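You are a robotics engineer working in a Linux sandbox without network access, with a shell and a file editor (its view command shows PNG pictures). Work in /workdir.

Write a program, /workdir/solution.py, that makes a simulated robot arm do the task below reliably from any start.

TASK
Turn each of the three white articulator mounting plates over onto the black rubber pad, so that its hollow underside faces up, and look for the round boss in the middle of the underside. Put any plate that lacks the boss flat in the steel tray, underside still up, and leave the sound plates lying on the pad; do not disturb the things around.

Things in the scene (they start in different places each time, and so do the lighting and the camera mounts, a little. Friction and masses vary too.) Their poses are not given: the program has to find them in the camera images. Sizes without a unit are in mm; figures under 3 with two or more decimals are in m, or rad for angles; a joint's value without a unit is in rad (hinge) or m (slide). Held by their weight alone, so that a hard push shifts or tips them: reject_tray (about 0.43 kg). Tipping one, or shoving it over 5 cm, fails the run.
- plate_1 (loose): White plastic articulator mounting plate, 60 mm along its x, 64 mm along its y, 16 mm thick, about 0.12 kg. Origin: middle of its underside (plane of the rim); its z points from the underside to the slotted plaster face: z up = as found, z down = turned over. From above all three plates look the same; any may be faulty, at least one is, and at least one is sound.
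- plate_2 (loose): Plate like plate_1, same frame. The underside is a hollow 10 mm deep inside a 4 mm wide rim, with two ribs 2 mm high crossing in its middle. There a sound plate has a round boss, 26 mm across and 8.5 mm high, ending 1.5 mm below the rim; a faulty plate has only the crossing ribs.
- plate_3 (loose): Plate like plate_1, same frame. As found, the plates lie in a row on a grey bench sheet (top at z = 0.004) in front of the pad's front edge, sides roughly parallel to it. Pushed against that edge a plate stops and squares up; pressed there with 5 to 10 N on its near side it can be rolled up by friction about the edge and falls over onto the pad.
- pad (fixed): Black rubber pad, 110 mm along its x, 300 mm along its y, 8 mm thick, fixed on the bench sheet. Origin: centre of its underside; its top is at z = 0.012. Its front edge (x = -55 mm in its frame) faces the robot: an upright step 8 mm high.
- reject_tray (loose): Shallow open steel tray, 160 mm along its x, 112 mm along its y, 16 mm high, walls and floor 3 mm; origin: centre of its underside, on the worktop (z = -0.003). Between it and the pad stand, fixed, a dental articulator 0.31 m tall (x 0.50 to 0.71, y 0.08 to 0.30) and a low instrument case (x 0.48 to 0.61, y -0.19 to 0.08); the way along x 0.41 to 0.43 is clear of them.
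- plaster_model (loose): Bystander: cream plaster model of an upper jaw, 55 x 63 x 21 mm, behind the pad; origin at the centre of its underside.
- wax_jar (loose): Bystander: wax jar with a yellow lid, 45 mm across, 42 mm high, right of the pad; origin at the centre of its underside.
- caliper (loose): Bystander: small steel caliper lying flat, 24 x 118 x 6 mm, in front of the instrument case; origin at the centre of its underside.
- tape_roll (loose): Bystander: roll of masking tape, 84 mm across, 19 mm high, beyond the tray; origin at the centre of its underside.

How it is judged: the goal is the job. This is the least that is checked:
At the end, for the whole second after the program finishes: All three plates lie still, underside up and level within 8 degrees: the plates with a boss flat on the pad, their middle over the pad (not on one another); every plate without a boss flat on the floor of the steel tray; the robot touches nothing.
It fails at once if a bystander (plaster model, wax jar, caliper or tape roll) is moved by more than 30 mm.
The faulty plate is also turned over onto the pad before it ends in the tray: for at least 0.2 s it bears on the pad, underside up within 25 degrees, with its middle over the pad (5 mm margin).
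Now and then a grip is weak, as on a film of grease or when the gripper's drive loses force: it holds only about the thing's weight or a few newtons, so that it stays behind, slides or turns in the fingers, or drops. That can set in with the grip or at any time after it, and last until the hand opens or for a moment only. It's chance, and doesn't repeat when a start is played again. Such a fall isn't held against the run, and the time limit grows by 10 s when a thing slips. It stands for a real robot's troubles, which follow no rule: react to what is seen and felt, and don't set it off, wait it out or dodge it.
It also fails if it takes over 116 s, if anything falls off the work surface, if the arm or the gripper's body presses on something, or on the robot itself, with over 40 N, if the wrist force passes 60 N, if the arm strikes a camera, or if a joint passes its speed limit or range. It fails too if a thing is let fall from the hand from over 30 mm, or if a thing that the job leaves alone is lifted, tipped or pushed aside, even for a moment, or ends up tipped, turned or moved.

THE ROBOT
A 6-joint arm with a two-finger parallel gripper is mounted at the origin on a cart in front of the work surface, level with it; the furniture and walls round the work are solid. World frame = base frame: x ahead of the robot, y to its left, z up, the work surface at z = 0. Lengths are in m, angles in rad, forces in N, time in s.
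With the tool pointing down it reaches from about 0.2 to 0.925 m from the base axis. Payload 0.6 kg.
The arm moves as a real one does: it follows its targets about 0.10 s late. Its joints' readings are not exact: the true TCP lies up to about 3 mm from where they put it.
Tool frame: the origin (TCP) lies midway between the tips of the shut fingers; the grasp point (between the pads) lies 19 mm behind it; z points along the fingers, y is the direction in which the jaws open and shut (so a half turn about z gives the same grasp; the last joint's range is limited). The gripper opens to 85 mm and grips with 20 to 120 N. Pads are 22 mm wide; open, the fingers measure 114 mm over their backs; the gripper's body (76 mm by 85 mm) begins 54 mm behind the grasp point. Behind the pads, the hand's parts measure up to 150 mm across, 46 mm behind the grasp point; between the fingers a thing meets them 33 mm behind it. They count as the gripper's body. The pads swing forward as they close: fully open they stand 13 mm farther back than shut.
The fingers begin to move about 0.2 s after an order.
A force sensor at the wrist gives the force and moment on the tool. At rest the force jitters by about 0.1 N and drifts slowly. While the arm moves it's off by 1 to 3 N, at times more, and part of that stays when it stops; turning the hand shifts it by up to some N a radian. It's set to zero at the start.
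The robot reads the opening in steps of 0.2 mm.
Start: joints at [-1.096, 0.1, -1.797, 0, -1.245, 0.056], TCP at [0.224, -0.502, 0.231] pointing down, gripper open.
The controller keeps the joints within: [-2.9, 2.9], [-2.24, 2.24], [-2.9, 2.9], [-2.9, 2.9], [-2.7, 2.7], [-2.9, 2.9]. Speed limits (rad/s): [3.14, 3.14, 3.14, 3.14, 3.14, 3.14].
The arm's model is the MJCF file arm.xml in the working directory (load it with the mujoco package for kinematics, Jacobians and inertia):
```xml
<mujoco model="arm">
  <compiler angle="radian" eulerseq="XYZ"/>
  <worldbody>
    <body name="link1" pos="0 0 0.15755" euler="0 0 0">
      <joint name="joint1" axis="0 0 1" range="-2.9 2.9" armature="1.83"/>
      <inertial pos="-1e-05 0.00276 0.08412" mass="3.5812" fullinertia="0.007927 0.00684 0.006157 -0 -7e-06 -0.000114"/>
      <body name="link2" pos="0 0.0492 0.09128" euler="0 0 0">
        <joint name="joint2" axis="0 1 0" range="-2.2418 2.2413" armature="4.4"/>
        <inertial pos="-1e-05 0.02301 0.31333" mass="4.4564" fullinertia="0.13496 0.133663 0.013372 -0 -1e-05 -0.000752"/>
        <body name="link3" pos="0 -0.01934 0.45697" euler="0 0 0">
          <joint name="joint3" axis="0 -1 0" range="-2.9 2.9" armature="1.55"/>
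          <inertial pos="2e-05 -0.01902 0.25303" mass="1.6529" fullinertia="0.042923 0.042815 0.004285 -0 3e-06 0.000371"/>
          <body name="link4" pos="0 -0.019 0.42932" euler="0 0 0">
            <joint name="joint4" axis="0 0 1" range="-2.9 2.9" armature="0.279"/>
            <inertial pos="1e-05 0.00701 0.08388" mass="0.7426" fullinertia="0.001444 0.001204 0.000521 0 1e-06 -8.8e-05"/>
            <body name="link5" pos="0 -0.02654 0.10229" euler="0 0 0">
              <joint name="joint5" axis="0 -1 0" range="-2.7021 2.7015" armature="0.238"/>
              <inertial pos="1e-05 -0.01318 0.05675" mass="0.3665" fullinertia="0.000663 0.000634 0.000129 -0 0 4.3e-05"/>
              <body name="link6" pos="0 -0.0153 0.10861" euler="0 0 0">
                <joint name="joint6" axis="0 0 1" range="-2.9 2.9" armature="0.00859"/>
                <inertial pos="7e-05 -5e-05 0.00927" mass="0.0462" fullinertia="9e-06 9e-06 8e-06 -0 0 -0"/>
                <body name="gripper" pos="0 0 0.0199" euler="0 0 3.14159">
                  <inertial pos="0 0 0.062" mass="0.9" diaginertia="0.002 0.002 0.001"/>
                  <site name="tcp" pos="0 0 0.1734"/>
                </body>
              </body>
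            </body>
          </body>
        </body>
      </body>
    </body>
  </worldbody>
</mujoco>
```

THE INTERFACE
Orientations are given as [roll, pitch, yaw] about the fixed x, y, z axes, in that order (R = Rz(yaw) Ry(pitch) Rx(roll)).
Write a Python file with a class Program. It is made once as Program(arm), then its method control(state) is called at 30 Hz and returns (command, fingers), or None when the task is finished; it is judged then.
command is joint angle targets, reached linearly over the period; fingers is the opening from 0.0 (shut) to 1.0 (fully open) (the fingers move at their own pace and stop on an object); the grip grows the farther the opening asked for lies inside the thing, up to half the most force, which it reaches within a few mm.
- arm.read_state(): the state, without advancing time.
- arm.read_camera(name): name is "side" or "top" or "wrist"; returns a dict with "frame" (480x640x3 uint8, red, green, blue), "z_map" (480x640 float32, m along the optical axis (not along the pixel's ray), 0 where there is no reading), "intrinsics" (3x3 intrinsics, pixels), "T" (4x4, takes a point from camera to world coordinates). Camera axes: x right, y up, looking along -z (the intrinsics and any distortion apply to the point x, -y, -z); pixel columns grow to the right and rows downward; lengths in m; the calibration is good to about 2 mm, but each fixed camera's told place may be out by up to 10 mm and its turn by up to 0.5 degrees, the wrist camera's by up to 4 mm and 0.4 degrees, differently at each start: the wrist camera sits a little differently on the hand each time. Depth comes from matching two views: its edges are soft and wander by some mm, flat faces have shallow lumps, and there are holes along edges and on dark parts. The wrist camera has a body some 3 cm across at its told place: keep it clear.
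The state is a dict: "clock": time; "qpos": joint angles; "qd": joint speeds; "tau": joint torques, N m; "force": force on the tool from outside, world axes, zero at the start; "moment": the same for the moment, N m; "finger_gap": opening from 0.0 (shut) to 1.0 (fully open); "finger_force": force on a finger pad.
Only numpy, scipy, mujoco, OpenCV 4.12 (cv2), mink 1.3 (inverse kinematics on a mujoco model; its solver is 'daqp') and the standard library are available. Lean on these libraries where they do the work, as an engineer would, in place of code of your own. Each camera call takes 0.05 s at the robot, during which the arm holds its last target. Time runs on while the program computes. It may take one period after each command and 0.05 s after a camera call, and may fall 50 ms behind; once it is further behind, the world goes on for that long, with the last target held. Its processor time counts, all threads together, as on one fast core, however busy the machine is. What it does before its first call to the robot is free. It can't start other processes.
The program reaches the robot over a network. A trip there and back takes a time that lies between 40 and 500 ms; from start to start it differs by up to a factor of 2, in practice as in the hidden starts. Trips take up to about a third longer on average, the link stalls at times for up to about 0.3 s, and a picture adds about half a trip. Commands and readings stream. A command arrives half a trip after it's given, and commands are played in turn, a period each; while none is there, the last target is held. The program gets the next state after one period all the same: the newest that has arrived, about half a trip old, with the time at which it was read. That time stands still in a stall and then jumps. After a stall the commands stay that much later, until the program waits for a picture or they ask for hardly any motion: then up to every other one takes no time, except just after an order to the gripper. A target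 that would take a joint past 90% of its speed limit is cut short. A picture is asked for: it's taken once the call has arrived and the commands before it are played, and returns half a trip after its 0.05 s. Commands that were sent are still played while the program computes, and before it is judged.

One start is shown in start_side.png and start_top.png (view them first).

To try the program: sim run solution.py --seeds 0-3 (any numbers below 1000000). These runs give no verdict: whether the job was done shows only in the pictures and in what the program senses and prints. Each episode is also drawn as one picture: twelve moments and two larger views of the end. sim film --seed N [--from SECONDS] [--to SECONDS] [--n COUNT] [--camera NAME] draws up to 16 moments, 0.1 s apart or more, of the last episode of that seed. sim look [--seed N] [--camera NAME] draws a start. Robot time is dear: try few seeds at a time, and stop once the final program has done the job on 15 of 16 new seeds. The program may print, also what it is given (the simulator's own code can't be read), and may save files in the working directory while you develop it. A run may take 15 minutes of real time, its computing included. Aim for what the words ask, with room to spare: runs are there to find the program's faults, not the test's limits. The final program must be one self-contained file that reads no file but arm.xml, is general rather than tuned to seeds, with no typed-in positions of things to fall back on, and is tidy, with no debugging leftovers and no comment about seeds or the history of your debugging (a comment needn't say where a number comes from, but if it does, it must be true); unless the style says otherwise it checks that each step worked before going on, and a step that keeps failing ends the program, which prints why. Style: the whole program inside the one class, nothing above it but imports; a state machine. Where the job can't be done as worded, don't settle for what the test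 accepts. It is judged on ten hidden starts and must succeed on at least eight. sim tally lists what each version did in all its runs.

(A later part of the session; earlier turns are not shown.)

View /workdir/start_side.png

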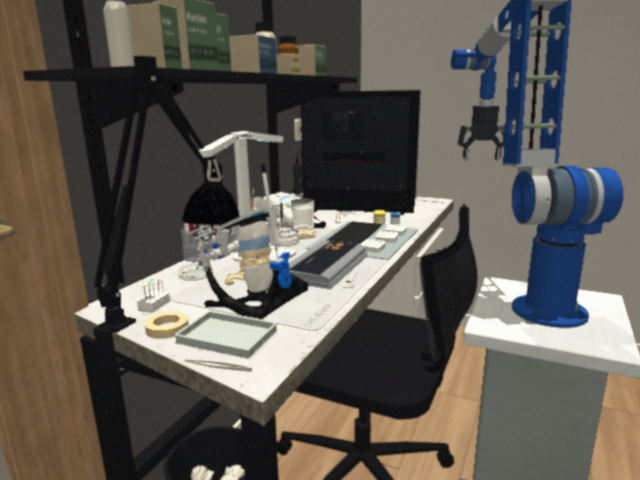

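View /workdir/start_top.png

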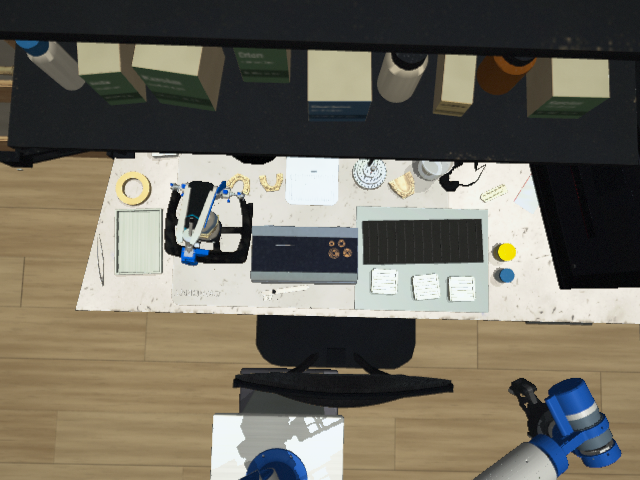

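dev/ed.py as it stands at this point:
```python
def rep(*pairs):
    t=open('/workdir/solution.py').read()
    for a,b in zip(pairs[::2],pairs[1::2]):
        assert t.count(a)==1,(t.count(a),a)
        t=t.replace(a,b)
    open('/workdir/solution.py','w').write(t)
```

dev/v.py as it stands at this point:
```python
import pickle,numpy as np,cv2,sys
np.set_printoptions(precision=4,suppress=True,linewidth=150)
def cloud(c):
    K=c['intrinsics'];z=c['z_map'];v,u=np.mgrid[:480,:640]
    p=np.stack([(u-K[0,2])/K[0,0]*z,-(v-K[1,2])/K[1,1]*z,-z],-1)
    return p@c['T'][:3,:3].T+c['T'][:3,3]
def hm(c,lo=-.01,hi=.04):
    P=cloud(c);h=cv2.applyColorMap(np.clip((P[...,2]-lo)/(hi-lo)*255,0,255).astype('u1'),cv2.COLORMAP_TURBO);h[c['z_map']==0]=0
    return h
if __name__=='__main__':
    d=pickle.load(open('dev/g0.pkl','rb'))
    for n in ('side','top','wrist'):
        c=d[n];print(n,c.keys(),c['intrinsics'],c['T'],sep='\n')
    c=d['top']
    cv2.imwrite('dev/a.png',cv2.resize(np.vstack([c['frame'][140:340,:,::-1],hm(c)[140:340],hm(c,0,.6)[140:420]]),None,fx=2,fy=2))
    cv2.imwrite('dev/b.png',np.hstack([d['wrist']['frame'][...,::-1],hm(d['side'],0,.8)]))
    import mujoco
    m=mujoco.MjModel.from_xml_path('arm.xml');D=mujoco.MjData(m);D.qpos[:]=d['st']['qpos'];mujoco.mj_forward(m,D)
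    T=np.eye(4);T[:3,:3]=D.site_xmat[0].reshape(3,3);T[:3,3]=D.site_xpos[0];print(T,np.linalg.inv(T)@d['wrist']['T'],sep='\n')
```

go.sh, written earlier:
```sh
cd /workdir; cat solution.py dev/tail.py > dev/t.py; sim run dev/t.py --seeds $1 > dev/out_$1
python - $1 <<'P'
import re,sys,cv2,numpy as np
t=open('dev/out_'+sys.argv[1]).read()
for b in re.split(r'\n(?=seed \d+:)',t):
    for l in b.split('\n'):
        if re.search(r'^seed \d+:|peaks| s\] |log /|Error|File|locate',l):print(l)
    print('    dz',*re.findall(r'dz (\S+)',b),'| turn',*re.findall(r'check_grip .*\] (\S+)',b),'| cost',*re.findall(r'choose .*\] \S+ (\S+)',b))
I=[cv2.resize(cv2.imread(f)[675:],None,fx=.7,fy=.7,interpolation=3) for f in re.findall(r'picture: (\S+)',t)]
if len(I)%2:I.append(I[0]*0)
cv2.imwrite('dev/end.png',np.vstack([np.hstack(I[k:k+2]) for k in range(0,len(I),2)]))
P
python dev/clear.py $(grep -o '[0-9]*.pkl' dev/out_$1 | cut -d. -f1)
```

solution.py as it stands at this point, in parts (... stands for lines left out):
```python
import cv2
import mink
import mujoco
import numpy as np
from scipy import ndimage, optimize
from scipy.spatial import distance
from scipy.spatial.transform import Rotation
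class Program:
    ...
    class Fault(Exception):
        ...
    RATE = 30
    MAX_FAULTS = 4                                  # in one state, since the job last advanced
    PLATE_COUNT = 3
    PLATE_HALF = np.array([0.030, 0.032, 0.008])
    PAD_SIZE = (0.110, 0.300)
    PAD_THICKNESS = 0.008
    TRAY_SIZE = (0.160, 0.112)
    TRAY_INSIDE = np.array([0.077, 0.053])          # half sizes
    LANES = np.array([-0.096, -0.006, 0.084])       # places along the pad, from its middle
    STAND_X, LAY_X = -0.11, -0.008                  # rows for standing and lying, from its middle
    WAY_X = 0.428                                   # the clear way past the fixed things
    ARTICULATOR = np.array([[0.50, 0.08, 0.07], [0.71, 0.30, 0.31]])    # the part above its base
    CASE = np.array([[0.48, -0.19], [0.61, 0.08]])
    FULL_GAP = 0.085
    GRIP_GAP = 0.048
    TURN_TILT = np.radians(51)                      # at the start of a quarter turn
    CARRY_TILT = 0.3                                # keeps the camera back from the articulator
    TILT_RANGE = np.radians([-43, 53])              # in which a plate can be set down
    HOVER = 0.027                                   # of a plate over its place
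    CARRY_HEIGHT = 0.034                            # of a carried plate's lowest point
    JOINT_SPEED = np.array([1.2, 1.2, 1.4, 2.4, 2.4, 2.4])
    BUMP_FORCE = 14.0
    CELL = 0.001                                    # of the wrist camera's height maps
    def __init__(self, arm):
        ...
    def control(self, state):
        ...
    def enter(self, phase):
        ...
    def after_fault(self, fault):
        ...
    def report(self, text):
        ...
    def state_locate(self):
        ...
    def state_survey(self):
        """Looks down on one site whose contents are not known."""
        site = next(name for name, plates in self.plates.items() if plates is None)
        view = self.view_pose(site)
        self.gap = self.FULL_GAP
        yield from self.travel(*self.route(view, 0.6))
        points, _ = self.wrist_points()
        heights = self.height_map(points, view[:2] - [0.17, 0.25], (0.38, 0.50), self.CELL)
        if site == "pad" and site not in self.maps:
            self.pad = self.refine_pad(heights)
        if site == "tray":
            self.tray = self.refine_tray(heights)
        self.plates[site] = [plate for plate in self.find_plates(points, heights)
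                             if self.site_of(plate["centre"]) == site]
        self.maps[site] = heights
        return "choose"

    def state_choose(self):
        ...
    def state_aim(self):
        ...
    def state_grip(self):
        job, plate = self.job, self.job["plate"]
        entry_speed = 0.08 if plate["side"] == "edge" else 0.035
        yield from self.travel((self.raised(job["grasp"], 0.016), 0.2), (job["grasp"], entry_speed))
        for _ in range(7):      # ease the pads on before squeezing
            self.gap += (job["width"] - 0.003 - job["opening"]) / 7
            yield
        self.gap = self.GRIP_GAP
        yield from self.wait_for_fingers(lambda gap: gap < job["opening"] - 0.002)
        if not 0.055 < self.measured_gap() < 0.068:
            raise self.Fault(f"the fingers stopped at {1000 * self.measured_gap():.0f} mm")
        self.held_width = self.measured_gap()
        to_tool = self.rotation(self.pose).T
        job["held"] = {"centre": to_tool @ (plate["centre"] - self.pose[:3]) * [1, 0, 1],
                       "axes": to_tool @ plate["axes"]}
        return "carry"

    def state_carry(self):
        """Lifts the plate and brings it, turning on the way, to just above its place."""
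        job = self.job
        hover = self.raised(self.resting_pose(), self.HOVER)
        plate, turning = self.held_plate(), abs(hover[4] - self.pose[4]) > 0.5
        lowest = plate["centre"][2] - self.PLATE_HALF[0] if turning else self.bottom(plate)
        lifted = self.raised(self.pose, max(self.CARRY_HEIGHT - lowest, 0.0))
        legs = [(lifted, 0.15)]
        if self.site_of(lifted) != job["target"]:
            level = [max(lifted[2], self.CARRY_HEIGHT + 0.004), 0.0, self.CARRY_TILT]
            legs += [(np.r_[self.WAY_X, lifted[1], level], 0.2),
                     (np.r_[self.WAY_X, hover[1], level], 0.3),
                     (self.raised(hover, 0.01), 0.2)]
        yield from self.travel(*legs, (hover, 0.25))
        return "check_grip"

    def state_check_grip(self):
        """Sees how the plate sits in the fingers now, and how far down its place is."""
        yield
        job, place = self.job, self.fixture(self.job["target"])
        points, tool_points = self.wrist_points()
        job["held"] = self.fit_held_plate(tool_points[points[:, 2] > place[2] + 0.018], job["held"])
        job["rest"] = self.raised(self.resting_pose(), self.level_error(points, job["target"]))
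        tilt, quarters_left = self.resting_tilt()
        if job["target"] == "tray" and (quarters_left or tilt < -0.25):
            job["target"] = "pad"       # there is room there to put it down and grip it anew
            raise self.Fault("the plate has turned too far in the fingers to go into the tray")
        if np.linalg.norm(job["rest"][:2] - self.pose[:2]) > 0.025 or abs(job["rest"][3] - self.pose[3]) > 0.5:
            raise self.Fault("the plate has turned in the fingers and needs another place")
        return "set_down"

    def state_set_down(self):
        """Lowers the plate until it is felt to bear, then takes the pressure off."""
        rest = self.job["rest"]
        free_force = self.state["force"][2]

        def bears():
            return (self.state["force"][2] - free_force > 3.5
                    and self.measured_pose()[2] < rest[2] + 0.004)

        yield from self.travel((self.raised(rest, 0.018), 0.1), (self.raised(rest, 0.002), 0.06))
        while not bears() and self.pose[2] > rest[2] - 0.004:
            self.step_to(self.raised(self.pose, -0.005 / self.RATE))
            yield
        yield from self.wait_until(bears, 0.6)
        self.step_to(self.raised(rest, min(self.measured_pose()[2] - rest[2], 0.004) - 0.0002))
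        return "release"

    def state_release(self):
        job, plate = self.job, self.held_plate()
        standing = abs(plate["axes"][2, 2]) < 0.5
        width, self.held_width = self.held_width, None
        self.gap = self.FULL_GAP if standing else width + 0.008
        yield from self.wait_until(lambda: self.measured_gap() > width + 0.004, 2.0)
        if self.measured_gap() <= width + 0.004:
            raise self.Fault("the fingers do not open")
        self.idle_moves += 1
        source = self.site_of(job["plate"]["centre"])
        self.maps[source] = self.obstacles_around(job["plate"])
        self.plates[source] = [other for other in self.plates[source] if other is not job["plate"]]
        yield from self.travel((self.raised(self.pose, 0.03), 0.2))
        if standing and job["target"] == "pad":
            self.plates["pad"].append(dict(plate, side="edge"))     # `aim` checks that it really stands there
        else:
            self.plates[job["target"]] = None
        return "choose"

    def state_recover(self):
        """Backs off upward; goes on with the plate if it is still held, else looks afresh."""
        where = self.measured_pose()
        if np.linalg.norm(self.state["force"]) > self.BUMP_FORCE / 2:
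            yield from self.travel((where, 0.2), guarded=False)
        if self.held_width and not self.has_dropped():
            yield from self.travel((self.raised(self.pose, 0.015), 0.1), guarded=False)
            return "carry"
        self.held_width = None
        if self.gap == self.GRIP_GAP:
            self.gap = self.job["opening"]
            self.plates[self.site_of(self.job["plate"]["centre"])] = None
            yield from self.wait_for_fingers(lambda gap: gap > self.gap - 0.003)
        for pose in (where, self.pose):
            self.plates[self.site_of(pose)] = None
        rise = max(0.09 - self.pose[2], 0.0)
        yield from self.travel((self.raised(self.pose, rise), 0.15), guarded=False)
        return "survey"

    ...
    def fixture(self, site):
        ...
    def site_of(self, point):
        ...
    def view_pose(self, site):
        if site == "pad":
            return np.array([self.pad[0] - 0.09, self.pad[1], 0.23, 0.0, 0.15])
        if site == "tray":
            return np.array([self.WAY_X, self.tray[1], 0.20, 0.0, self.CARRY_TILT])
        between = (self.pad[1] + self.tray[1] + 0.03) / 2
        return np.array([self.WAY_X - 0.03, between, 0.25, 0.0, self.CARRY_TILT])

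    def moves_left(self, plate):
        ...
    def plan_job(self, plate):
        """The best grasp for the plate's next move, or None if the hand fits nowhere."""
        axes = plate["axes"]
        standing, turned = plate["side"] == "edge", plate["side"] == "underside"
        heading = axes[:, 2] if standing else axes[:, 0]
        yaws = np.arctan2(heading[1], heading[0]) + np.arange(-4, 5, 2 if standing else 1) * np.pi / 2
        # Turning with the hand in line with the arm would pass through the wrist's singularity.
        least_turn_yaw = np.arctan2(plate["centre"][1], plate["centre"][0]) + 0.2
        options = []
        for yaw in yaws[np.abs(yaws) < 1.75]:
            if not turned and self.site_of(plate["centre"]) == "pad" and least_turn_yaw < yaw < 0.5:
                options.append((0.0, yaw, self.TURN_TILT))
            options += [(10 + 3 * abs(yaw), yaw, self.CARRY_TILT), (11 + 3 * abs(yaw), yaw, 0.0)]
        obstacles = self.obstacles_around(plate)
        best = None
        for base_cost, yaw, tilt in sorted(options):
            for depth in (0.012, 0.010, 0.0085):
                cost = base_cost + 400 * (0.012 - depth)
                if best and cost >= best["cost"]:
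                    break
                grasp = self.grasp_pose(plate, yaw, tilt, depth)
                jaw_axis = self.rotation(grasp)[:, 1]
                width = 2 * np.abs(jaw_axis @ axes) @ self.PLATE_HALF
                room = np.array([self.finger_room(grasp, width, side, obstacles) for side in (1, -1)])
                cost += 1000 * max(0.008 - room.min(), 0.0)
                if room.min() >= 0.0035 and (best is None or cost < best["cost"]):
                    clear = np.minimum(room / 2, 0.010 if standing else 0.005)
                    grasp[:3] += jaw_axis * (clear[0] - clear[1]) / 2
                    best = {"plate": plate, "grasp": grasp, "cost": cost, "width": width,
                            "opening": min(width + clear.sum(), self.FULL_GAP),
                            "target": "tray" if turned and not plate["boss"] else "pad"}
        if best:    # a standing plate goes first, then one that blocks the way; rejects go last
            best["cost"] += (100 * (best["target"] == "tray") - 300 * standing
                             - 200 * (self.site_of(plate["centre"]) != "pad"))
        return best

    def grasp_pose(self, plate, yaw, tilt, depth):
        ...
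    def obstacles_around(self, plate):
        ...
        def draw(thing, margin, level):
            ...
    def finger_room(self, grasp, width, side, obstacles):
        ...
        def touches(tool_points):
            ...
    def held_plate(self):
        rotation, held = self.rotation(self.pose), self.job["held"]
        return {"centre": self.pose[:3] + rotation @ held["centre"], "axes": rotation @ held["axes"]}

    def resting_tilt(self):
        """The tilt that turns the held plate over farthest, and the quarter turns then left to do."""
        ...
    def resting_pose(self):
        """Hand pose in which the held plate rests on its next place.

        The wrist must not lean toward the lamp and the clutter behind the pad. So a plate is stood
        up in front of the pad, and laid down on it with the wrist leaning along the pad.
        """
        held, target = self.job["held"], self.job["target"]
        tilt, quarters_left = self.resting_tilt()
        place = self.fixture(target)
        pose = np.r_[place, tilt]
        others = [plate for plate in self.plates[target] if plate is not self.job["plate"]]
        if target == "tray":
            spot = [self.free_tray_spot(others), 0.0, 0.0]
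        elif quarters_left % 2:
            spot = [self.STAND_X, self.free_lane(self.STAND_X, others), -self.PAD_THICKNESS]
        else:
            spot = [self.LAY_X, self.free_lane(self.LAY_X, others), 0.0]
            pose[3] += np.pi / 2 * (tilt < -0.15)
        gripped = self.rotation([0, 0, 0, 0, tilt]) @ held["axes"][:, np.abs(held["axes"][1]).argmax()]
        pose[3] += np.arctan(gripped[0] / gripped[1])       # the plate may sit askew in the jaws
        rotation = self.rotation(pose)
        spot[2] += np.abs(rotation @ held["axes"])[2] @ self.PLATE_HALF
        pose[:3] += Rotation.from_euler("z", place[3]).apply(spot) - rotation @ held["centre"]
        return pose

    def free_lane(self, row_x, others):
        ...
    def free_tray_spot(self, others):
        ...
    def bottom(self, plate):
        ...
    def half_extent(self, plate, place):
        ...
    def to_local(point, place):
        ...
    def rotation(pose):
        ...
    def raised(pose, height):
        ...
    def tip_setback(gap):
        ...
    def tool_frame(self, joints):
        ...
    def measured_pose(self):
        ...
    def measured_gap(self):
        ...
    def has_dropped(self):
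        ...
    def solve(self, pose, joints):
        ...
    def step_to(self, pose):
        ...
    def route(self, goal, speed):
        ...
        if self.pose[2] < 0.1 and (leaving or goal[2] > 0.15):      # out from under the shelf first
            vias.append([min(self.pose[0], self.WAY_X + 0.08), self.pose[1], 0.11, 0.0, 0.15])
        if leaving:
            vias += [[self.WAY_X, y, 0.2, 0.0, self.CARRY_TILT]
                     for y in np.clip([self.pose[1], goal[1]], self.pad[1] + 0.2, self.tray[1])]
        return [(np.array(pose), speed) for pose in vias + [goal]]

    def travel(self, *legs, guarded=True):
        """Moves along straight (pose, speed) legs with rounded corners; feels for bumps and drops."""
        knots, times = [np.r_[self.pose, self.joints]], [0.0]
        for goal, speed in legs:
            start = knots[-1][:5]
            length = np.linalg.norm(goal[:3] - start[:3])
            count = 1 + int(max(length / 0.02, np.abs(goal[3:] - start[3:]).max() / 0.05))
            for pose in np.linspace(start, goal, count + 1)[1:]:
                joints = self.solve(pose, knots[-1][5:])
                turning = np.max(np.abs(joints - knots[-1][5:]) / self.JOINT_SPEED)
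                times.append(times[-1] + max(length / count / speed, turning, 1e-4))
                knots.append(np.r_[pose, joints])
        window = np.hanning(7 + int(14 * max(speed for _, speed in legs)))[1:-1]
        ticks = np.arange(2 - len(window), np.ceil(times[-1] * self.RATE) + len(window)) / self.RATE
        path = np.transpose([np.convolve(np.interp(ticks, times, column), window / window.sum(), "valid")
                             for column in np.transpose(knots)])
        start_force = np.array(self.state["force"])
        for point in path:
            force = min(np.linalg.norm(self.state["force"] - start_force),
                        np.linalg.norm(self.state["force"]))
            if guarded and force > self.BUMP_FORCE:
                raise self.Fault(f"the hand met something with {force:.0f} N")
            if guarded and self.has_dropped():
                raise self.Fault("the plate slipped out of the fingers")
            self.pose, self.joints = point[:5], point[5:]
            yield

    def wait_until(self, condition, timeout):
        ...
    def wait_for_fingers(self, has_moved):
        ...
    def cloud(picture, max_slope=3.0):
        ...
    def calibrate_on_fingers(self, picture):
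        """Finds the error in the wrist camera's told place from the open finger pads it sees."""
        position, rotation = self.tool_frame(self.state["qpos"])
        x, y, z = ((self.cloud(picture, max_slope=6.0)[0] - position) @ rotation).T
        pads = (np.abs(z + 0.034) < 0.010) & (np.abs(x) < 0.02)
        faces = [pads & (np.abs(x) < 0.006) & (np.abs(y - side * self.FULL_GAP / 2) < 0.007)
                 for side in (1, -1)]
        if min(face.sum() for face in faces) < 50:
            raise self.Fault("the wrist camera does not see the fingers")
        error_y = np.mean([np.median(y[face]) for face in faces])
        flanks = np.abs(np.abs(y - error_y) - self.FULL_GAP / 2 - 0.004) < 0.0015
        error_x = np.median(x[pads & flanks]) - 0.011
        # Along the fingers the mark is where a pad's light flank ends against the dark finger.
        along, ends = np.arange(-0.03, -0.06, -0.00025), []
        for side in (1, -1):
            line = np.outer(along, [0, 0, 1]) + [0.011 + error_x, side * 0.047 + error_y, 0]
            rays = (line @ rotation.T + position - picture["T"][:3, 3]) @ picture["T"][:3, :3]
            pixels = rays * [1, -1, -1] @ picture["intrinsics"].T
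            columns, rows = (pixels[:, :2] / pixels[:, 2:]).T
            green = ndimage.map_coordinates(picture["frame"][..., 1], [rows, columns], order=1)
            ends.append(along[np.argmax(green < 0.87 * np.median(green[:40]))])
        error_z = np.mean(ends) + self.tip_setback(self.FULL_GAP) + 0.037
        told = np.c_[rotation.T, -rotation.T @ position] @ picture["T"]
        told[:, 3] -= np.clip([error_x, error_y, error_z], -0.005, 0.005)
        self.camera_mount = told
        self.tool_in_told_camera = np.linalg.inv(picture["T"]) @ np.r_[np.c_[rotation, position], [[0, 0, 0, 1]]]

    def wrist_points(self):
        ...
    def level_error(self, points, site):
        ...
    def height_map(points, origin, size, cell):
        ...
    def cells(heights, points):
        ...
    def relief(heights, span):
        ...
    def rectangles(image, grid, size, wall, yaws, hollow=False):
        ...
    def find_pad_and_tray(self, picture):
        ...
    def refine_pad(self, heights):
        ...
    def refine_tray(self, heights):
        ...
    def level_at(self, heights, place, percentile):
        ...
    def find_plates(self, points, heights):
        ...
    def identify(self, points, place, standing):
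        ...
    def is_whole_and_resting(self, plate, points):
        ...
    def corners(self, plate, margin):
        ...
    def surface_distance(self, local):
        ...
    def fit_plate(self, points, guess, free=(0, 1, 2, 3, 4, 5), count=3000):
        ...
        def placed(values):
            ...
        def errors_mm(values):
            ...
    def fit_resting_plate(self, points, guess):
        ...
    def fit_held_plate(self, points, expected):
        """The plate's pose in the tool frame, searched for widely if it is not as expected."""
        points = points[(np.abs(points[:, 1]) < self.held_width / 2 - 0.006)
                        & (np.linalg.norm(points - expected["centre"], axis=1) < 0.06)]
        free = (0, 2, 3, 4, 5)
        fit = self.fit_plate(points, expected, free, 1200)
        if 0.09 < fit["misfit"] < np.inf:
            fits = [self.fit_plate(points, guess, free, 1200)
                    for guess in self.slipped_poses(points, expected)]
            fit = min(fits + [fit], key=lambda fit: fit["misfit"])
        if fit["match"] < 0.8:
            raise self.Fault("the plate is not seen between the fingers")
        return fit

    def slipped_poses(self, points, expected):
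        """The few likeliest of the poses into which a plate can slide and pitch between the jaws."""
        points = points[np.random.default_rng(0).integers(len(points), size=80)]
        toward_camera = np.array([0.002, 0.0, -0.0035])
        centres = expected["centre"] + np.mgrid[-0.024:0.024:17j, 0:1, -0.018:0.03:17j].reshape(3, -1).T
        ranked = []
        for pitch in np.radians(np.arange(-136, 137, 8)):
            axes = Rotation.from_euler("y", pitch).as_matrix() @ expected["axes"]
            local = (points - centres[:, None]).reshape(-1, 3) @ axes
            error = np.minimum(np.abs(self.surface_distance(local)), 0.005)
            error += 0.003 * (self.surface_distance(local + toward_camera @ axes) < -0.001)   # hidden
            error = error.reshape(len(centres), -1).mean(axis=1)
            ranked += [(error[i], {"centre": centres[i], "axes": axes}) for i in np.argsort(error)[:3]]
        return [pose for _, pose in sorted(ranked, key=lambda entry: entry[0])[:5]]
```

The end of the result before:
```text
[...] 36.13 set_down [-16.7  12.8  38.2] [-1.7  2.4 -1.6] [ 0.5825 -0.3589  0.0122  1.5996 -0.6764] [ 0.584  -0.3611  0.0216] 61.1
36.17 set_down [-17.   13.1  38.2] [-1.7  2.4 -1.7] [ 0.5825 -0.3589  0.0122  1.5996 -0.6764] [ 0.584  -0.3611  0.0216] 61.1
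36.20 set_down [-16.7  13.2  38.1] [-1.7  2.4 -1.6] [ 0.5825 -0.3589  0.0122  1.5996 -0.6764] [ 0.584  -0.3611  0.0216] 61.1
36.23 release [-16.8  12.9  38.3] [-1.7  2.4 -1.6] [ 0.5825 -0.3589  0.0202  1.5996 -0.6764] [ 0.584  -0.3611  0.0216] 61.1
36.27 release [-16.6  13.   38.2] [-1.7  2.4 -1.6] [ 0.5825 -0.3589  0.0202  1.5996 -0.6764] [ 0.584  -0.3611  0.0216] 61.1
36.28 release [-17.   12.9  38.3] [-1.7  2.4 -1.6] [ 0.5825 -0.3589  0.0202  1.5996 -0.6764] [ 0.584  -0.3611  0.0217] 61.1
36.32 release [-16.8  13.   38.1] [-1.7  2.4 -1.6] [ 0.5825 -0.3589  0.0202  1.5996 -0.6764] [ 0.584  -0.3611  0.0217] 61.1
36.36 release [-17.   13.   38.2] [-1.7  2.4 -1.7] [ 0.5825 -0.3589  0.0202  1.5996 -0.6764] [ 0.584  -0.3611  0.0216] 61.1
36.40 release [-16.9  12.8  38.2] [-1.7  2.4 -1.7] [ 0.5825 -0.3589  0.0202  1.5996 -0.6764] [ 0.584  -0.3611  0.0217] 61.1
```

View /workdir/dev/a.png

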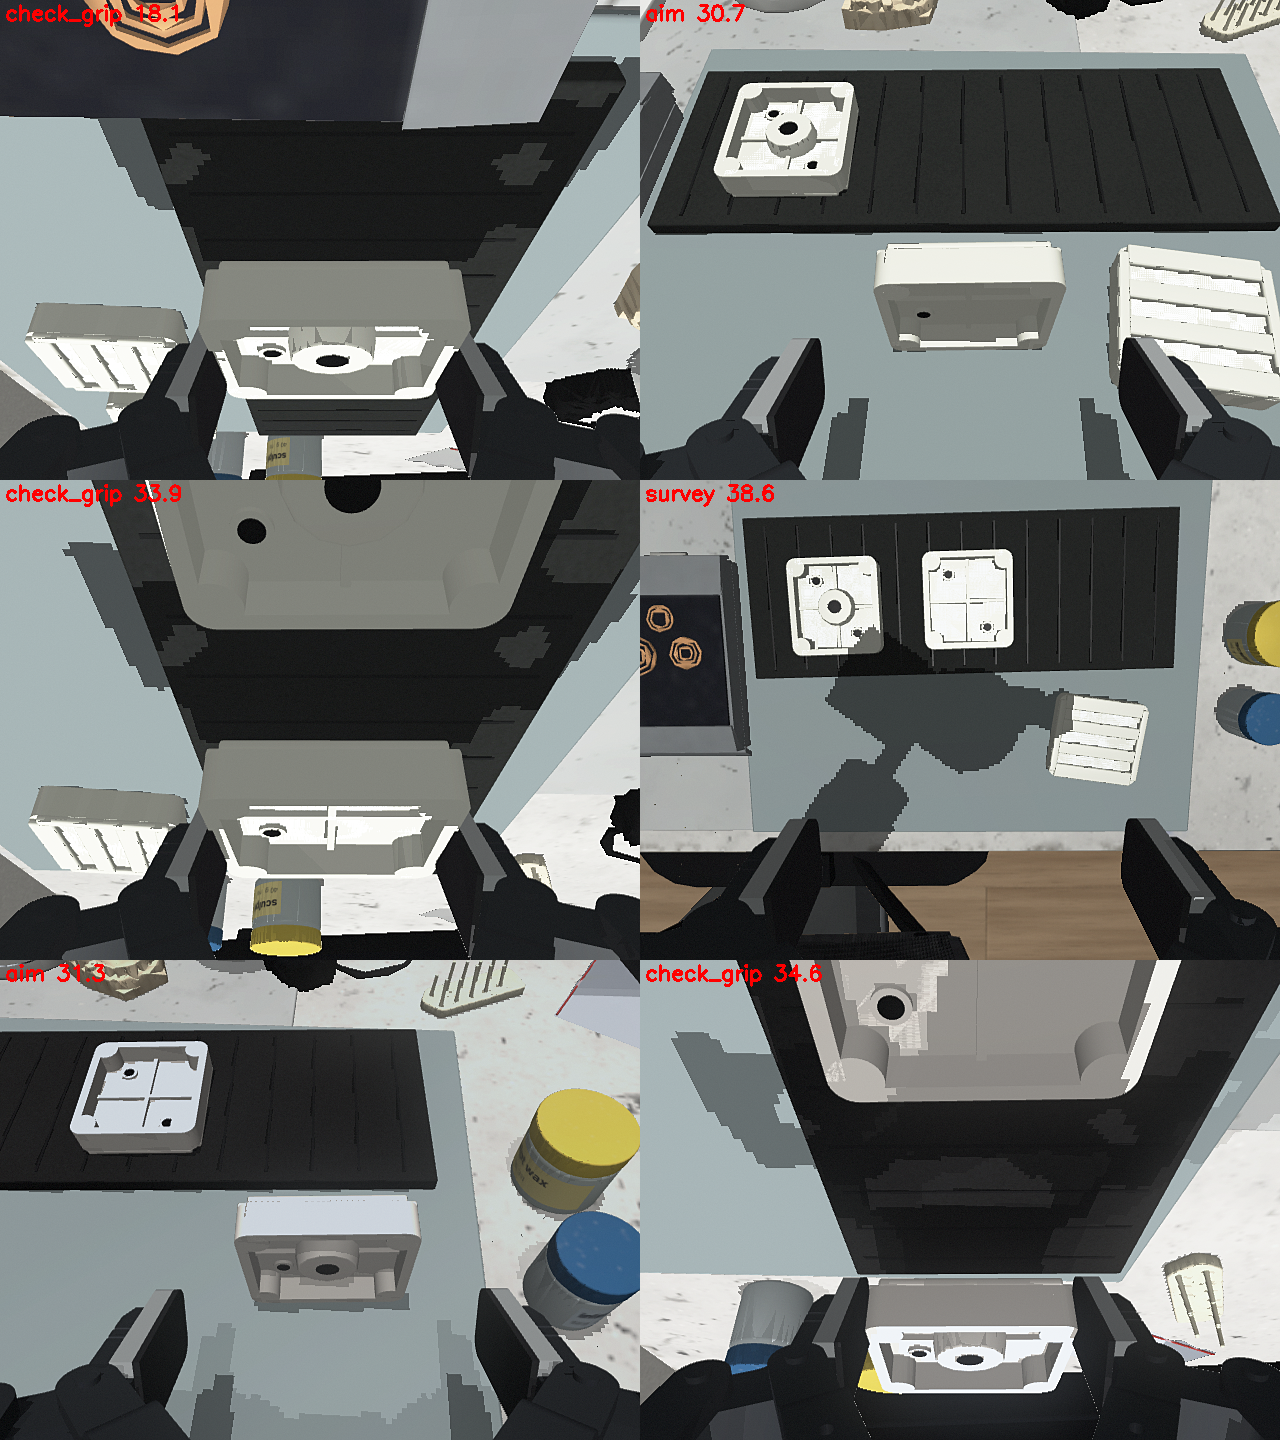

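```bash
cd /workdir; PYTHONPATH=dev python - <<'E'
from ed import rep
t=open('solution.py').read()
def sec(a,b): return t[t.index(a):t.index(b)]
rep(sec('        def bears():','    def state_release'),'''        def above_rest():
            return self.measured_pose()[2] - rest[2]

        def bears():
            return self.state["force"][2] - free_force > (3.5 if above_rest() < 0.004 else 5.0)

        yield from self.travel((self.raised(rest, 0.02), 0.1), (self.raised(rest, 0.011), 0.08),
                               (self.raised(rest, 0.002), 0.02), (self.raised(rest, -0.004), 0.005),
                               until=bears)
        yield from self.wait_until(bears, 0.6)
        early = above_rest()
        self.step_to(self.raised(self.pose, rest[2] + early - 0.0002 - self.pose[2]))
        if early > 0.01:
            raise self.Fault(f"the plate met something {1000 * early:.0f} mm above its place")
        return "release"

''',
sec('        source = self.site_of(job["plate"]["centre"])','        yield from self.travel((self.raised(self.pose, 0.03)'),'',
'''        return "carry"

    def state_carry''','''        source = self.site_of(plate["centre"])
        self.maps[source] = self.obstacles_around(plate)
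        self.plates[source] = [other for other in self.plates[source] if other is not plate]
        return "carry"

    def state_carry''',
'''others = [plate for plate in self.plates[target] if plate is not self.job["plate"]]''','others = self.plates[target]',
'def travel(self, *legs, guarded=True):','def travel(self, *legs, guarded=True, until=None):',
'''        for point in path:
''','''        for point in path:
            if until and until():
                return
''',
'''        job["held"] = self.fit_held_plate(tool_points[points[:, 2] > place[2] + 0.018], job["held"])
''','''        heights = self.maps[job["target"]]
        below = ndimage.maximum_filter(heights["z"], 13)[tuple(self.cells(heights, points).T)]
        job["held"] = self.fit_held_plate(tool_points[points[:, 2] > below + 0.006], job["held"])
''','''job, place = self.job, self.fixture(self.job["target"])''','job = self.job',
'axis=1) < 0.06)]','axis=1) < 0.08)]',
sec('        centres = expected["centre"] + np.mgrid','        ranked = []'),'''        along, through = np.mgrid[-0.039:0.039:27j, -0.018:0.018:13j].reshape(2, -1, 1)
''','''            local = (points - centres''','''            centres = expected["centre"] + along * np.cross([0, 1, 0], axes[:, 2]) + through * axes[:, 2]
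            local = (points - centres''',
'''rotation @ held["centre"]
        return pose
''','''rotation @ held["centre"]
        fingertips = pose[2] + self.tip_setback(self.job["width"]) * np.cos(tilt) - 0.011 * abs(np.sin(tilt))
        return self.raised(pose, max(floor - fingertips, 0.0))
''','''        spot[2] += np.abs''','''        floor = place[2] + spot[2]
        spot[2] += np.abs''')
E
python - <<'E'
import sys,glob,time;sys.path[:0]=['dev','.']
from v import *
from solution import *
class A:
    def read_camera(_,n):return c
    def read_state(_):return c['st']
s=Program(A())
L=[pickle.load(open(f,'rb')) for f in sorted(glob.glob('dev/logs/4690286_*'))]
s.state=L[1]['st'];s.calibrate_on_fingers(L[1]);c=L[12];s.held_width=.062
W,P=s.wrist_points();p,R=s.tool_frame(c['st']['qpos']);ax=R.T@Rotation.from_euler('ZY',[c['pose'][3],np.pi]).as_matrix();t=time.time()
f=s.fit_held_plate(P[W[:,2]>.02],dict(centre=np.array([.01,0,-.005]),axes=ax));print(f['centre'],Rotation.from_matrix(f['axes']@ax.T).as_rotvec(),f['misfit'],time.time()-t)
E
bash dev/go.sh 20-25
```

View /workdir/dev/end.png

```text
seed 20: ran (68.24 s, 1.42 s of it while the program computed)
  peaks (forces smoothed over 0.04 s; joint_speed as a share of its limit): {'wrist_N': 12.8, 'joint_speed': 0.76}
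    0.0 locate F0 [ 0.6  -0.36  0.   -0.  ] [ 0.524  0.348  0.    -0.05 ] [ 0.0781 -0.0037 -0.1404]
    [ 66.7 s] done: 2 sound on the pad, 1 without a boss in the tray
    log /workdir/dev/logs/4748359.pkl
    dz -0.0 0.0 0.2 0.1 0.1 0.4 0.7 | turn -0.0 0.2 -0.1 -0.0 -0.1 -0.1 -0.1 | cost 0.0 -300.0 0.0 -300.0 0.0 -300.0 110.05
seed 21: ran (77.43 s, 1.82 s of it while the program computed)
  peaks (forces smoothed over 0.04 s; joint_speed as a share of its limit): {'wrist_N': 16.53, 'joint_speed': 0.76}
    0.0 locate F0 [ 0.604 -0.332  0.    -0.05 ] [ 0.508  0.372  0.    -0.   ] [ 0.077  -0.0036 -0.1405]
    [ 75.9 s] done: 2 sound on the pad, 1 without a boss in the tray
    log /workdir/dev/logs/4671652.pkl
    dz -0.7 -0.4 -0.7 -0.4 3.2 -0.5 -0.7 -0.3 | turn -0.1 -0.2 0.1 0.2 0.0 -0.1 -0.1 0.0 | cost 0.0 -300.0 0.0 -300.0 14.64 0.0 -300.0 110.15
seed 22: ran (70.08 s, 1.49 s of it while the program computed)
  peaks (forces smoothed over 0.04 s; joint_speed as a share of its limit): {'wrist_N': 11.4, 'joint_speed': 0.76}
    0.0 locate F0 [ 0.584 -0.352  0.    -0.   ] [ 0.516  0.36   0.    -0.05 ] [ 0.0798 -0.0039 -0.1424]
    [ 68.6 s] done: 2 sound on the pad, 1 without a boss in the tray
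    log /workdir/dev/logs/4680004.pkl
    dz -0.8 -0.7 -0.6 -0.2 -0.6 -0.2 -0.3 | turn -0.0 0.1 -0.0 0.2 0.0 -0.3 -0.0 | cost 0.0 -300.0 0.0 -300.0 0.0 -300.0 110.03
seed 23: ran (90.36 s, 1.99 s of it while the program computed)
  peaks (forces smoothed over 0.04 s; joint_speed as a share of its limit): {'wrist_N': 22.61, 'joint_speed': 0.76}
    0.0 locate F0 [ 0.592 -0.352  0.    -0.05 ] [ 0.552  0.348  0.    -0.1  ] [ 0.079  -0.0038 -0.1379]
    [ 45.3 s] 'carry' failed: the plate slipped out of the fingers
    [ 88.8 s] done: 2 sound on the pad, 1 without a boss in the tray
    log /workdir/dev/logs/4510172.pkl
    dz -0.2 5.4 -0.3 0.2 -0.1 -0.3 -0.2 0.2 | turn -0.1 -0.2 0.1 -0.1 -0.0 -0.1 0.0 0.1 | cost 0.0 -300.0 0.0 -300.0 14.44 14.4 0.8 -300.0 110.21
seed 24: ran (85.54 s, 2.21 s of it while the program computed)
  peaks (forces smoothed over 0.04 s; joint_speed as a share of its limit): {'wrist_N': 13.38, 'joint_speed': 0.76}
    0.0 locate F0 [ 0.58  -0.336  0.    -0.   ] [ 0.496  0.372  0.    -0.   ] [ 0.0752 -0.0003 -0.1479]
    [ 26.5 s] 'grip' failed: the fingers stopped at 48 mm
    [ 84.1 s] done: 2 sound on the pad, 1 without a boss in the tray
    log /workdir/dev/logs/4649326.pkl
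    dz -2.7 -2.3 -1.1 -2.9 -2.2 -3.2 -2.5 -0.6 | turn 7.1 0.2 -0.1 6.6 0.2 -0.0 -0.9 0.0 | cost 0.0 -300.0 1.4 14.38 0.0 -300.0 0.0 -300.0 110.07
seed 25: ran (72.33 s, 1.48 s of it while the program computed)
  peaks (forces smoothed over 0.04 s; joint_speed as a share of its limit): {'wrist_N': 14.01, 'joint_speed': 0.76}
    0.0 locate F0 [ 0.592 -0.344  0.    -0.05 ] [0.524 0.36  0.    0.1  ] [ 0.0803 -0.0012 -0.141 ]
    [ 70.6 s] done: 2 sound on the pad, 1 without a boss in the tray
    log /workdir/dev/logs/4489413.pkl
    dz 0.3 0.2 -0.1 0.5 -3.5 0.2 0.4 | turn 0.1 0.3 -0.0 0.2 -0.1 0.2 -0.1 | cost 0.0 -300.0 0.0 -300.0 1.8 -300.0 110.07
4748359 wrist 41 l5 49 fore 99 body 20((0.48, -0.18, 0.03), 10) cam 25((0.59, -0.13, 0.03), 21)
4671652 wrist 44 l5 47 fore 80 body 13((0.55, -0.18, 0.04), 50) cam 24((0.6, -0.13, 0.03), 63)
4680004 wrist 38 l5 29((0.25, -0.38, 0.13), 43) fore 99 body 22((0.53, -0.18, 0.04), 14) cam 22((0.57, -0.13, 0.04), 22)
4510172 wrist 43 l5 34 fore 81 body 15((0.55, -0.18, 0.04), 61) cam 24((0.59, -0.13, 0.03), 75)
4649326 wrist 50 l5 40 fore 99 body 25((0.58, -0.18, 0.03), 21) cam 28((0.57, -0.13, 0.04), 21)
4489413 wrist 40 l5 53 fore 77 body 17((0.55, -0.18, 0.03), 49) cam 24((0.6, -0.12, 0.03), 57)
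Traceback (most recent call last):
  File "<stdin>", line 11, in <module>
  File "/workdir/solution.py", line 845, in fit_held_plate
    raise self.Fault("the plate is not seen between the fingers")
solution.Program.Fault: the plate is not seen between the fingers
```

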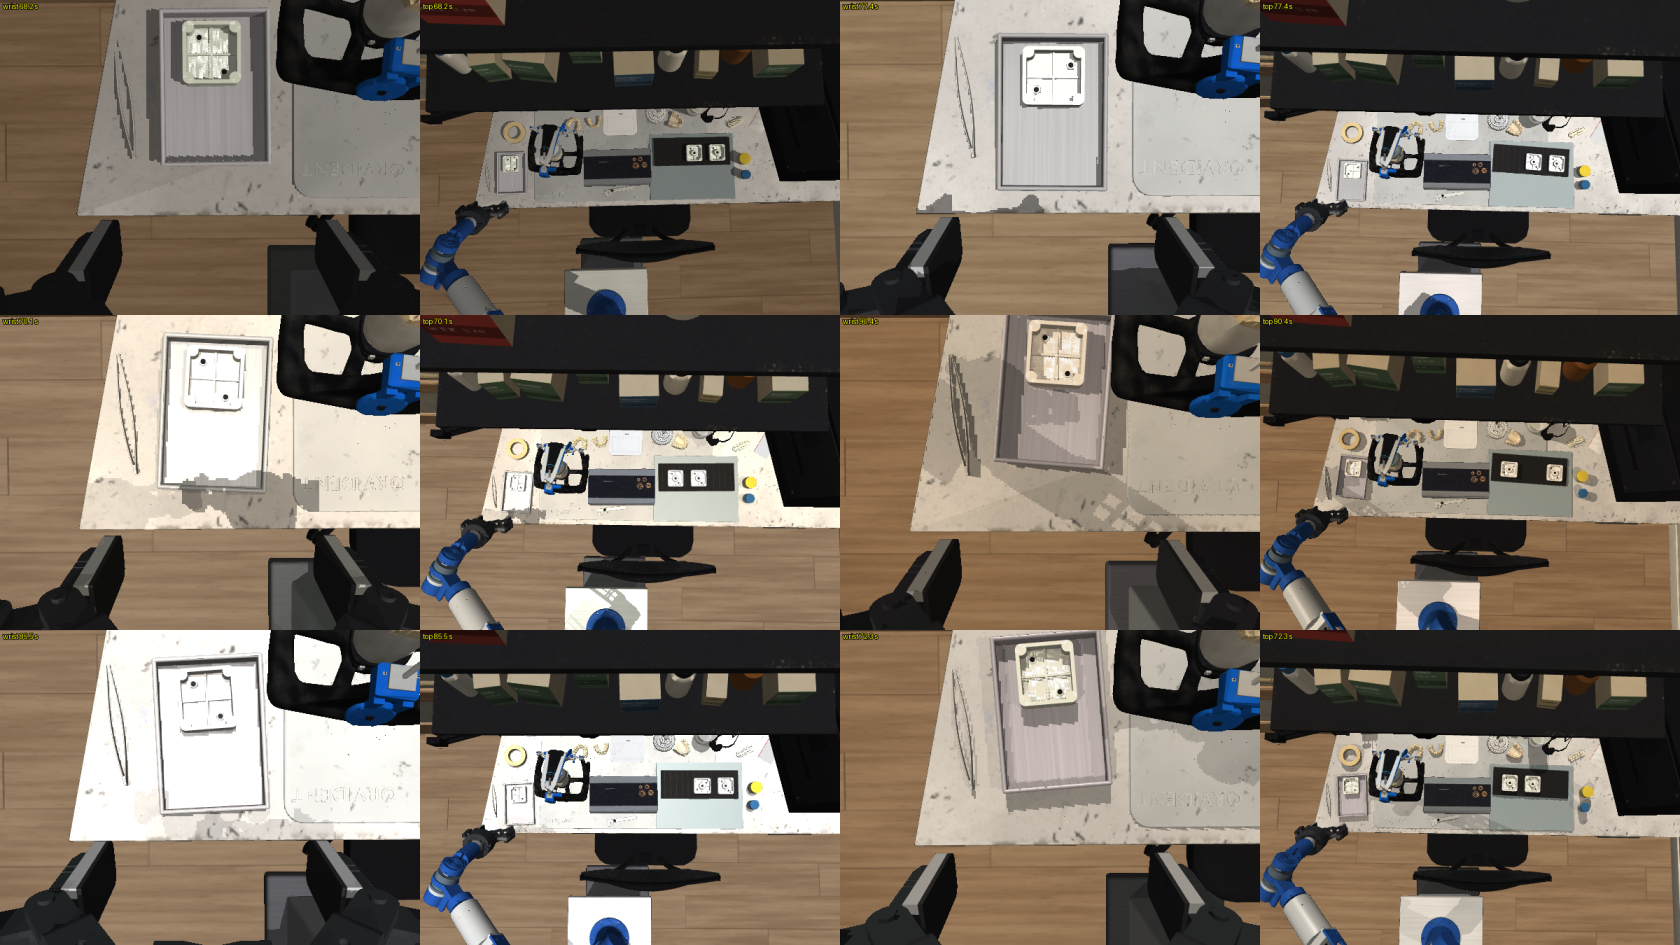

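```bash
cd /workdir; python - <<'E'
import sys,glob,time;sys.path[:0]=['dev','.']
from v import *
from solution import *
class A:
    def read_camera(_,n):return c
    def read_state(_):return c['st']
s=Program(A())
for f in sorted(glob.glob('dev/logs/*.pkl')):
    r=[]
    for i in (1,2,3):
        c=pickle.load(open(f[:-4]+'_%02d.pic'%i,'rb'));s.state=c['st']
        if i>1:c['T']=T0;s.state=st0
        else:T0=c['T'];st0=c['st']
        s.calibrate_on_fingers(c);r.append(((s.camera_mount[:,3]-[.08,-.004,-.143])*1e3).round(1))
    print(f,*r)
L=[pickle.load(open(f,'rb')) for f in sorted(glob.glob('dev/logs/4690286_*'))]
s.state=L[1]['st'];s.calibrate_on_fingers(L[1]);c=L[12];s.held_width=.062
W,P=s.wrist_points();p,R=s.tool_frame(c['st']['qpos']);ax=R.T@Rotation.from_euler('ZY',[c['pose'][3],np.pi]).as_matrix();t=time.time()
f=s.fit_held_plate(P[(W[:,2]>.016)&(W[:,1]<-.4)],dict(centre=np.array([.01,0,-.005]),axes=ax));print(f['centre'],Rotation.from_matrix(f['axes']@ax.T).as_rotvec(),f['misfit'],time.time()-t)
I=[]
for n in ('4649326_01','4690286_01'):
    c=pickle.load(open('dev/logs/%s.pic'%n,'rb'));I+=[c['frame'][320:,:,::-1],cv2.applyColorMap(np.clip((c['z_map'][320:]-.09)*3000,0,255).astype('u1'),20)]
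cv2.imwrite('dev/a.png',cv2.resize(np.vstack(I),None,fx=2,fy=2,interpolation=0))
E
```

View /workdir/dev/a.png

```text
dev/logs/4434410.pkl [ 1.6 -0.6  1.6] [ 1.7 -0.5  1.5] [ 1.6 -0.6  1.5]
dev/logs/4489413.pkl [0.2 2.8 1.9] [0.3 2.8 1.5] [0.2 2.8 2.4]
dev/logs/4510172.pkl [-1.1  0.2  4.9] [-1.1  0.1  4.5] [-1.   0.2 -4.1]
dev/logs/4557967.pkl [1.1 0.  2.8] [ 1.1 -0.1  0. ] [ 1. -0.  0.]
dev/logs/4576194.pkl [0.5 2.9 1.1] [ 0.5  2.8 -3.4] [0.4 2.9 1.1]
dev/logs/4649326.pkl [-4.8  3.7 -5.1] [-4.8  3.6  0.1] [-5.   3.6  0.5]
dev/logs/4660182.pkl [0.  3.1 3.4] [0.  2.9 2. ] [0.  3.1 0.6]
dev/logs/4671652.pkl [-3.   0.4  1.5] [-3.1  0.4  2.6] [-3.2  0.5 -0.1]
dev/logs/4680004.pkl [-0.2  0.1  0.6] [-0.3  0.2 -2. ] [-0.3  0.1  1.8]
dev/logs/4690286.pkl [-2.3  0.3 -0.4] [-2.2  0.3 -1.6] [-2.3  0.3 -1.6]
dev/logs/4705816.pkl [-1.6  0.2  4.3] [-1.5  0.2 -1.1] [-1.6  0.3  4.1]
dev/logs/4711891.pkl [ 0.3 -0.9  4.1] [ 0.2 -0.9 -0.7] [ 0.2 -0.9 -3.7]
dev/logs/4748359.pkl [-1.9  0.3  2.5] [-1.8  0.3  4.3] [-1.9  0.2  4.3]
[-0.0213 -0.      0.0095] [ 0.0108 -0.0655 -0.0072] 0.0745976449479374 0.08505415916442871
```

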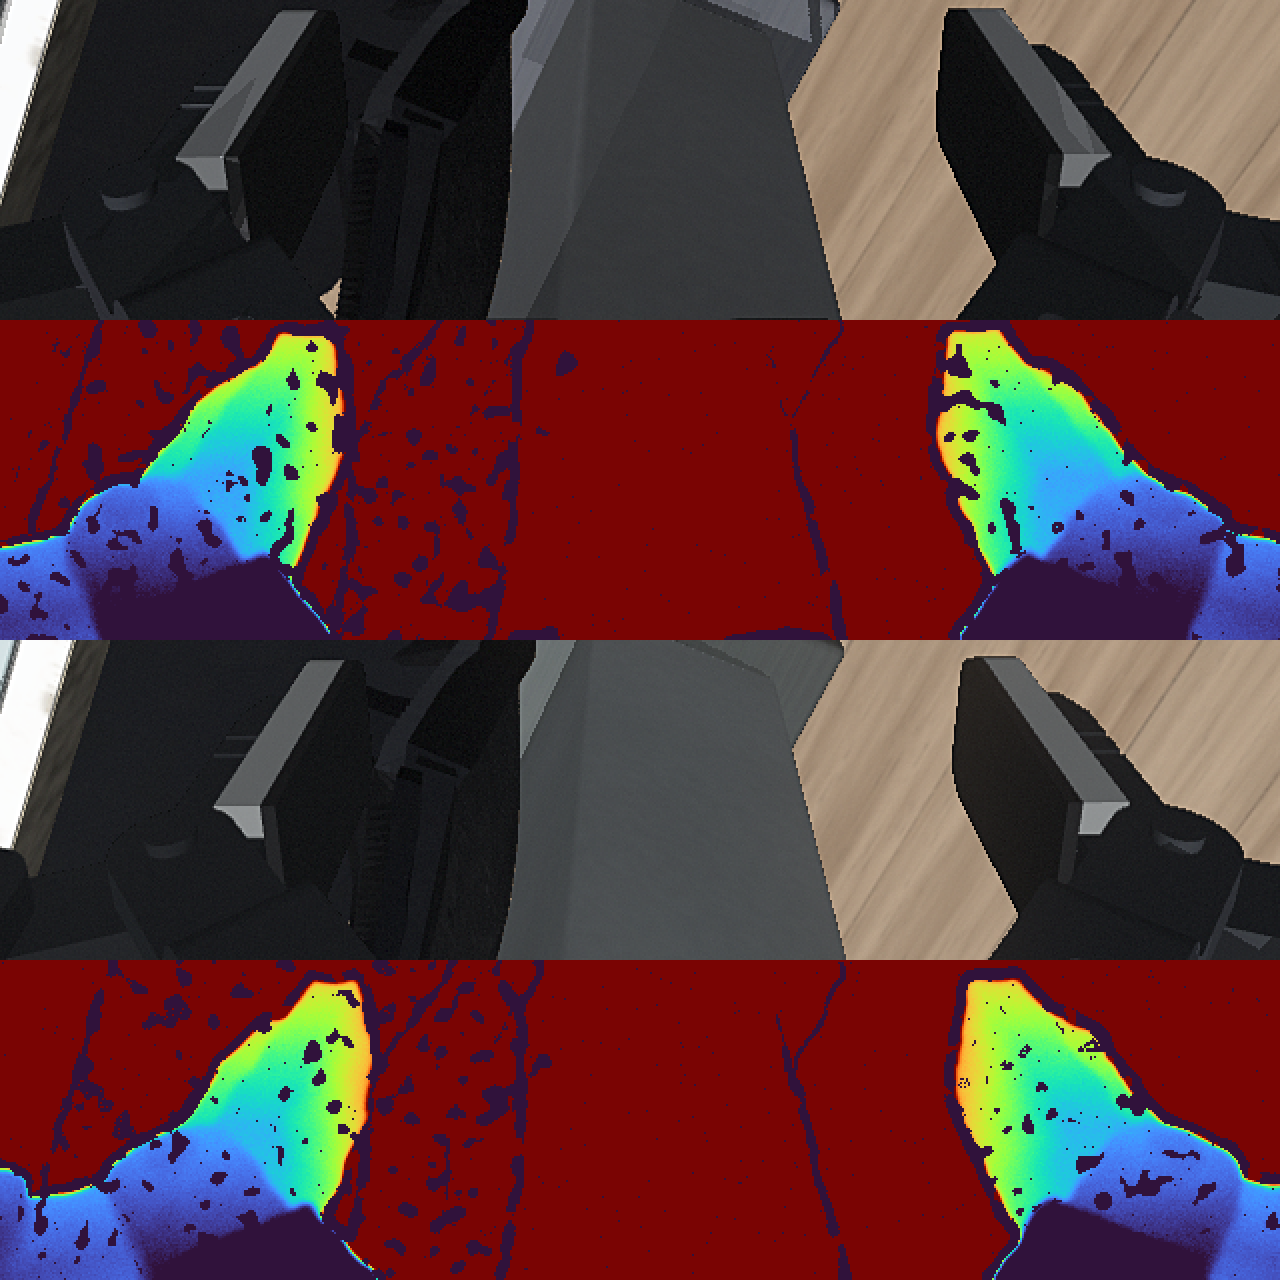

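```bash
cd /workdir; PYTHONPATH=dev python - <<'E'
from ed import rep
t=open('solution.py').read()
def sec(a,b): return t[t.index(a):t.index(b)]
rep(sec('        # Along the fingers the mark','        told = np.c_'),'''        # Along the fingers the mark is the colour edge at their rounded tips.
        along = np.arange(-0.0235, -0.0095, 0.0002)
        across = np.outer([1, -1], np.linspace(0.0435, 0.049, 8)).ravel() + error_y
        strip = np.stack(np.broadcast_arrays(0.011 + error_x, across[:, None], along), axis=-1)
        rays = (strip @ rotation.T + position - picture["T"][:3, 3]) @ picture["T"][:3, :3]
        pixels = np.float32(rays * [1, -1, -1] @ picture["intrinsics"].T)
        colour = cv2.remap(picture["frame"], pixels[..., :2] / pixels[..., 2:], None, cv2.INTER_LINEAR)
        edge = np.abs(ndimage.gaussian_filter1d(np.float32(colour), 2, axis=1, order=1)).sum(axis=(0, 2))
        error_z = along[edge.argmax()] + 0.0165
''','-0.005, 0.005)','-0.006, 0.006)','(0.012, 0.010, 0.0085)','(0.013, 0.0115, 0.010)','400 * (0.012 - depth)','500 * (0.013 - depth)',
'self.tray[1], 0.20, 0.0, self.CARRY_TILT]','self.tray[1], 0.21, 0.0, self.CARRY_TILT + 0.15]',
'view[:2] - [0.17, 0.25], (0.38, 0.50)','view[:2] - [0.17, 0.25], (0.42, 0.50)')
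E
python - <<'E'
import sys,glob,time;sys.path[:0]=['dev','.']
from v import *
from solution import *
import itertools
class A:
    def read_camera(_,n):return c
    def read_state(_):return c['st']
class Q(Program):
    def rectangles(s,*a,**k):
        r=list(itertools.islice(Program.rectangles(*a,**k),12));s.sc=(r[0][3],max([q[3] for q in r if np.hypot(q[0]-r[0][0],q[1]-r[0][1])>.1],default=0));return iter(r)
s=Q(A())
for f in sorted(glob.glob('dev/logs/*.pkl')):
    r=[];L=[pickle.load(open(f[:-4]+'_%02d.pic'%i,'rb')) for i in range(4)];s.state=L[1]['st']
    for i in (3,2,1):
        s.calibrate_on_fingers(dict(L[i],T=L[1]['T']));r.append(((s.camera_mount[:,3]-[.08,-.004,-.143])*1e3).round(1))
    s.find_pad_and_tray(L[0]);c=L[3];W=s.wrist_points()[0]
    print(f,*r,np.median(W[np.hypot(*(W[:,:2]-s.pad[:2]).T)<.03,2]).round(4),np.array(s.sc))
E
```

```text
dev/logs/4434410.pkl [ 1.6 -0.6 -0.7] [ 1.7 -0.5 -0.5] [ 1.6 -0.6 -0.3] 0.0115 [0.0047 0.0022]
dev/logs/4489413.pkl [0.2 2.8 0.8] [0.3 2.8 1.2] [0.2 2.8 1.6] 0.0108 [0.0037 0.0022]
dev/logs/4510172.pkl [-1.   0.2  4.3] [-1.1  0.1 -3.5] [-1.1  0.2  4.9] 0.011 [0.0048 0.002 ]
dev/logs/4557967.pkl [ 1.  -0.   0.9] [ 1.1 -0.1  0.5] [1.1 0.  1.1] 0.0125 [0.0049 0.002 ]
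dev/logs/4576194.pkl [ 0.4  2.9 -0.5] [ 0.5  2.8 -0.3] [ 0.5  2.9 -0.5] 0.0122 [0.0052 0.0023]
dev/logs/4649326.pkl [-5.   3.6  0.1] [-4.8  3.6 -1.7] [-4.8  3.7 -0.1] 0.0127 [0.0053 0.0019]
dev/logs/4660182.pkl [0.  3.1 1.1] [ 0.   2.9 -5.9] [0.  3.1 0.9] 0.0118 [0.0049 0.0022]
dev/logs/4671652.pkl [-3.2  0.5  2.3] [-3.1  0.4 -2.1] [-3.   0.4  1.9] 0.012 [0.0055 0.0024]
dev/logs/4680004.pkl [-0.3  0.1 -0. ] [-0.3  0.2 -6. ] [-0.2  0.1 -0. ] 0.0118 [0.0042 0.0023]
dev/logs/4690286.pkl [-2.3  0.3 -2.2] [-2.2  0.3 -4.8] [-2.3  0.3 -2.8] 0.0115 [0.0044 0.0017]
dev/logs/4705816.pkl [-1.6  0.3  1.8] [-1.5  0.2 -3.8] [-1.6  0.2  1.8] 0.0107 [0.004  0.0024]
dev/logs/4711891.pkl [ 0.2 -0.9  2.5] [ 0.2 -0.9 -5.7] [ 0.3 -0.9  2.3] 0.0126 [0.0047 0.0019]
dev/logs/4748359.pkl [-1.9  0.2  2.5] [-1.8  0.3 -2.5] [-1.9  0.3  2.7] 0.011 [0.0027 0.0019]
```

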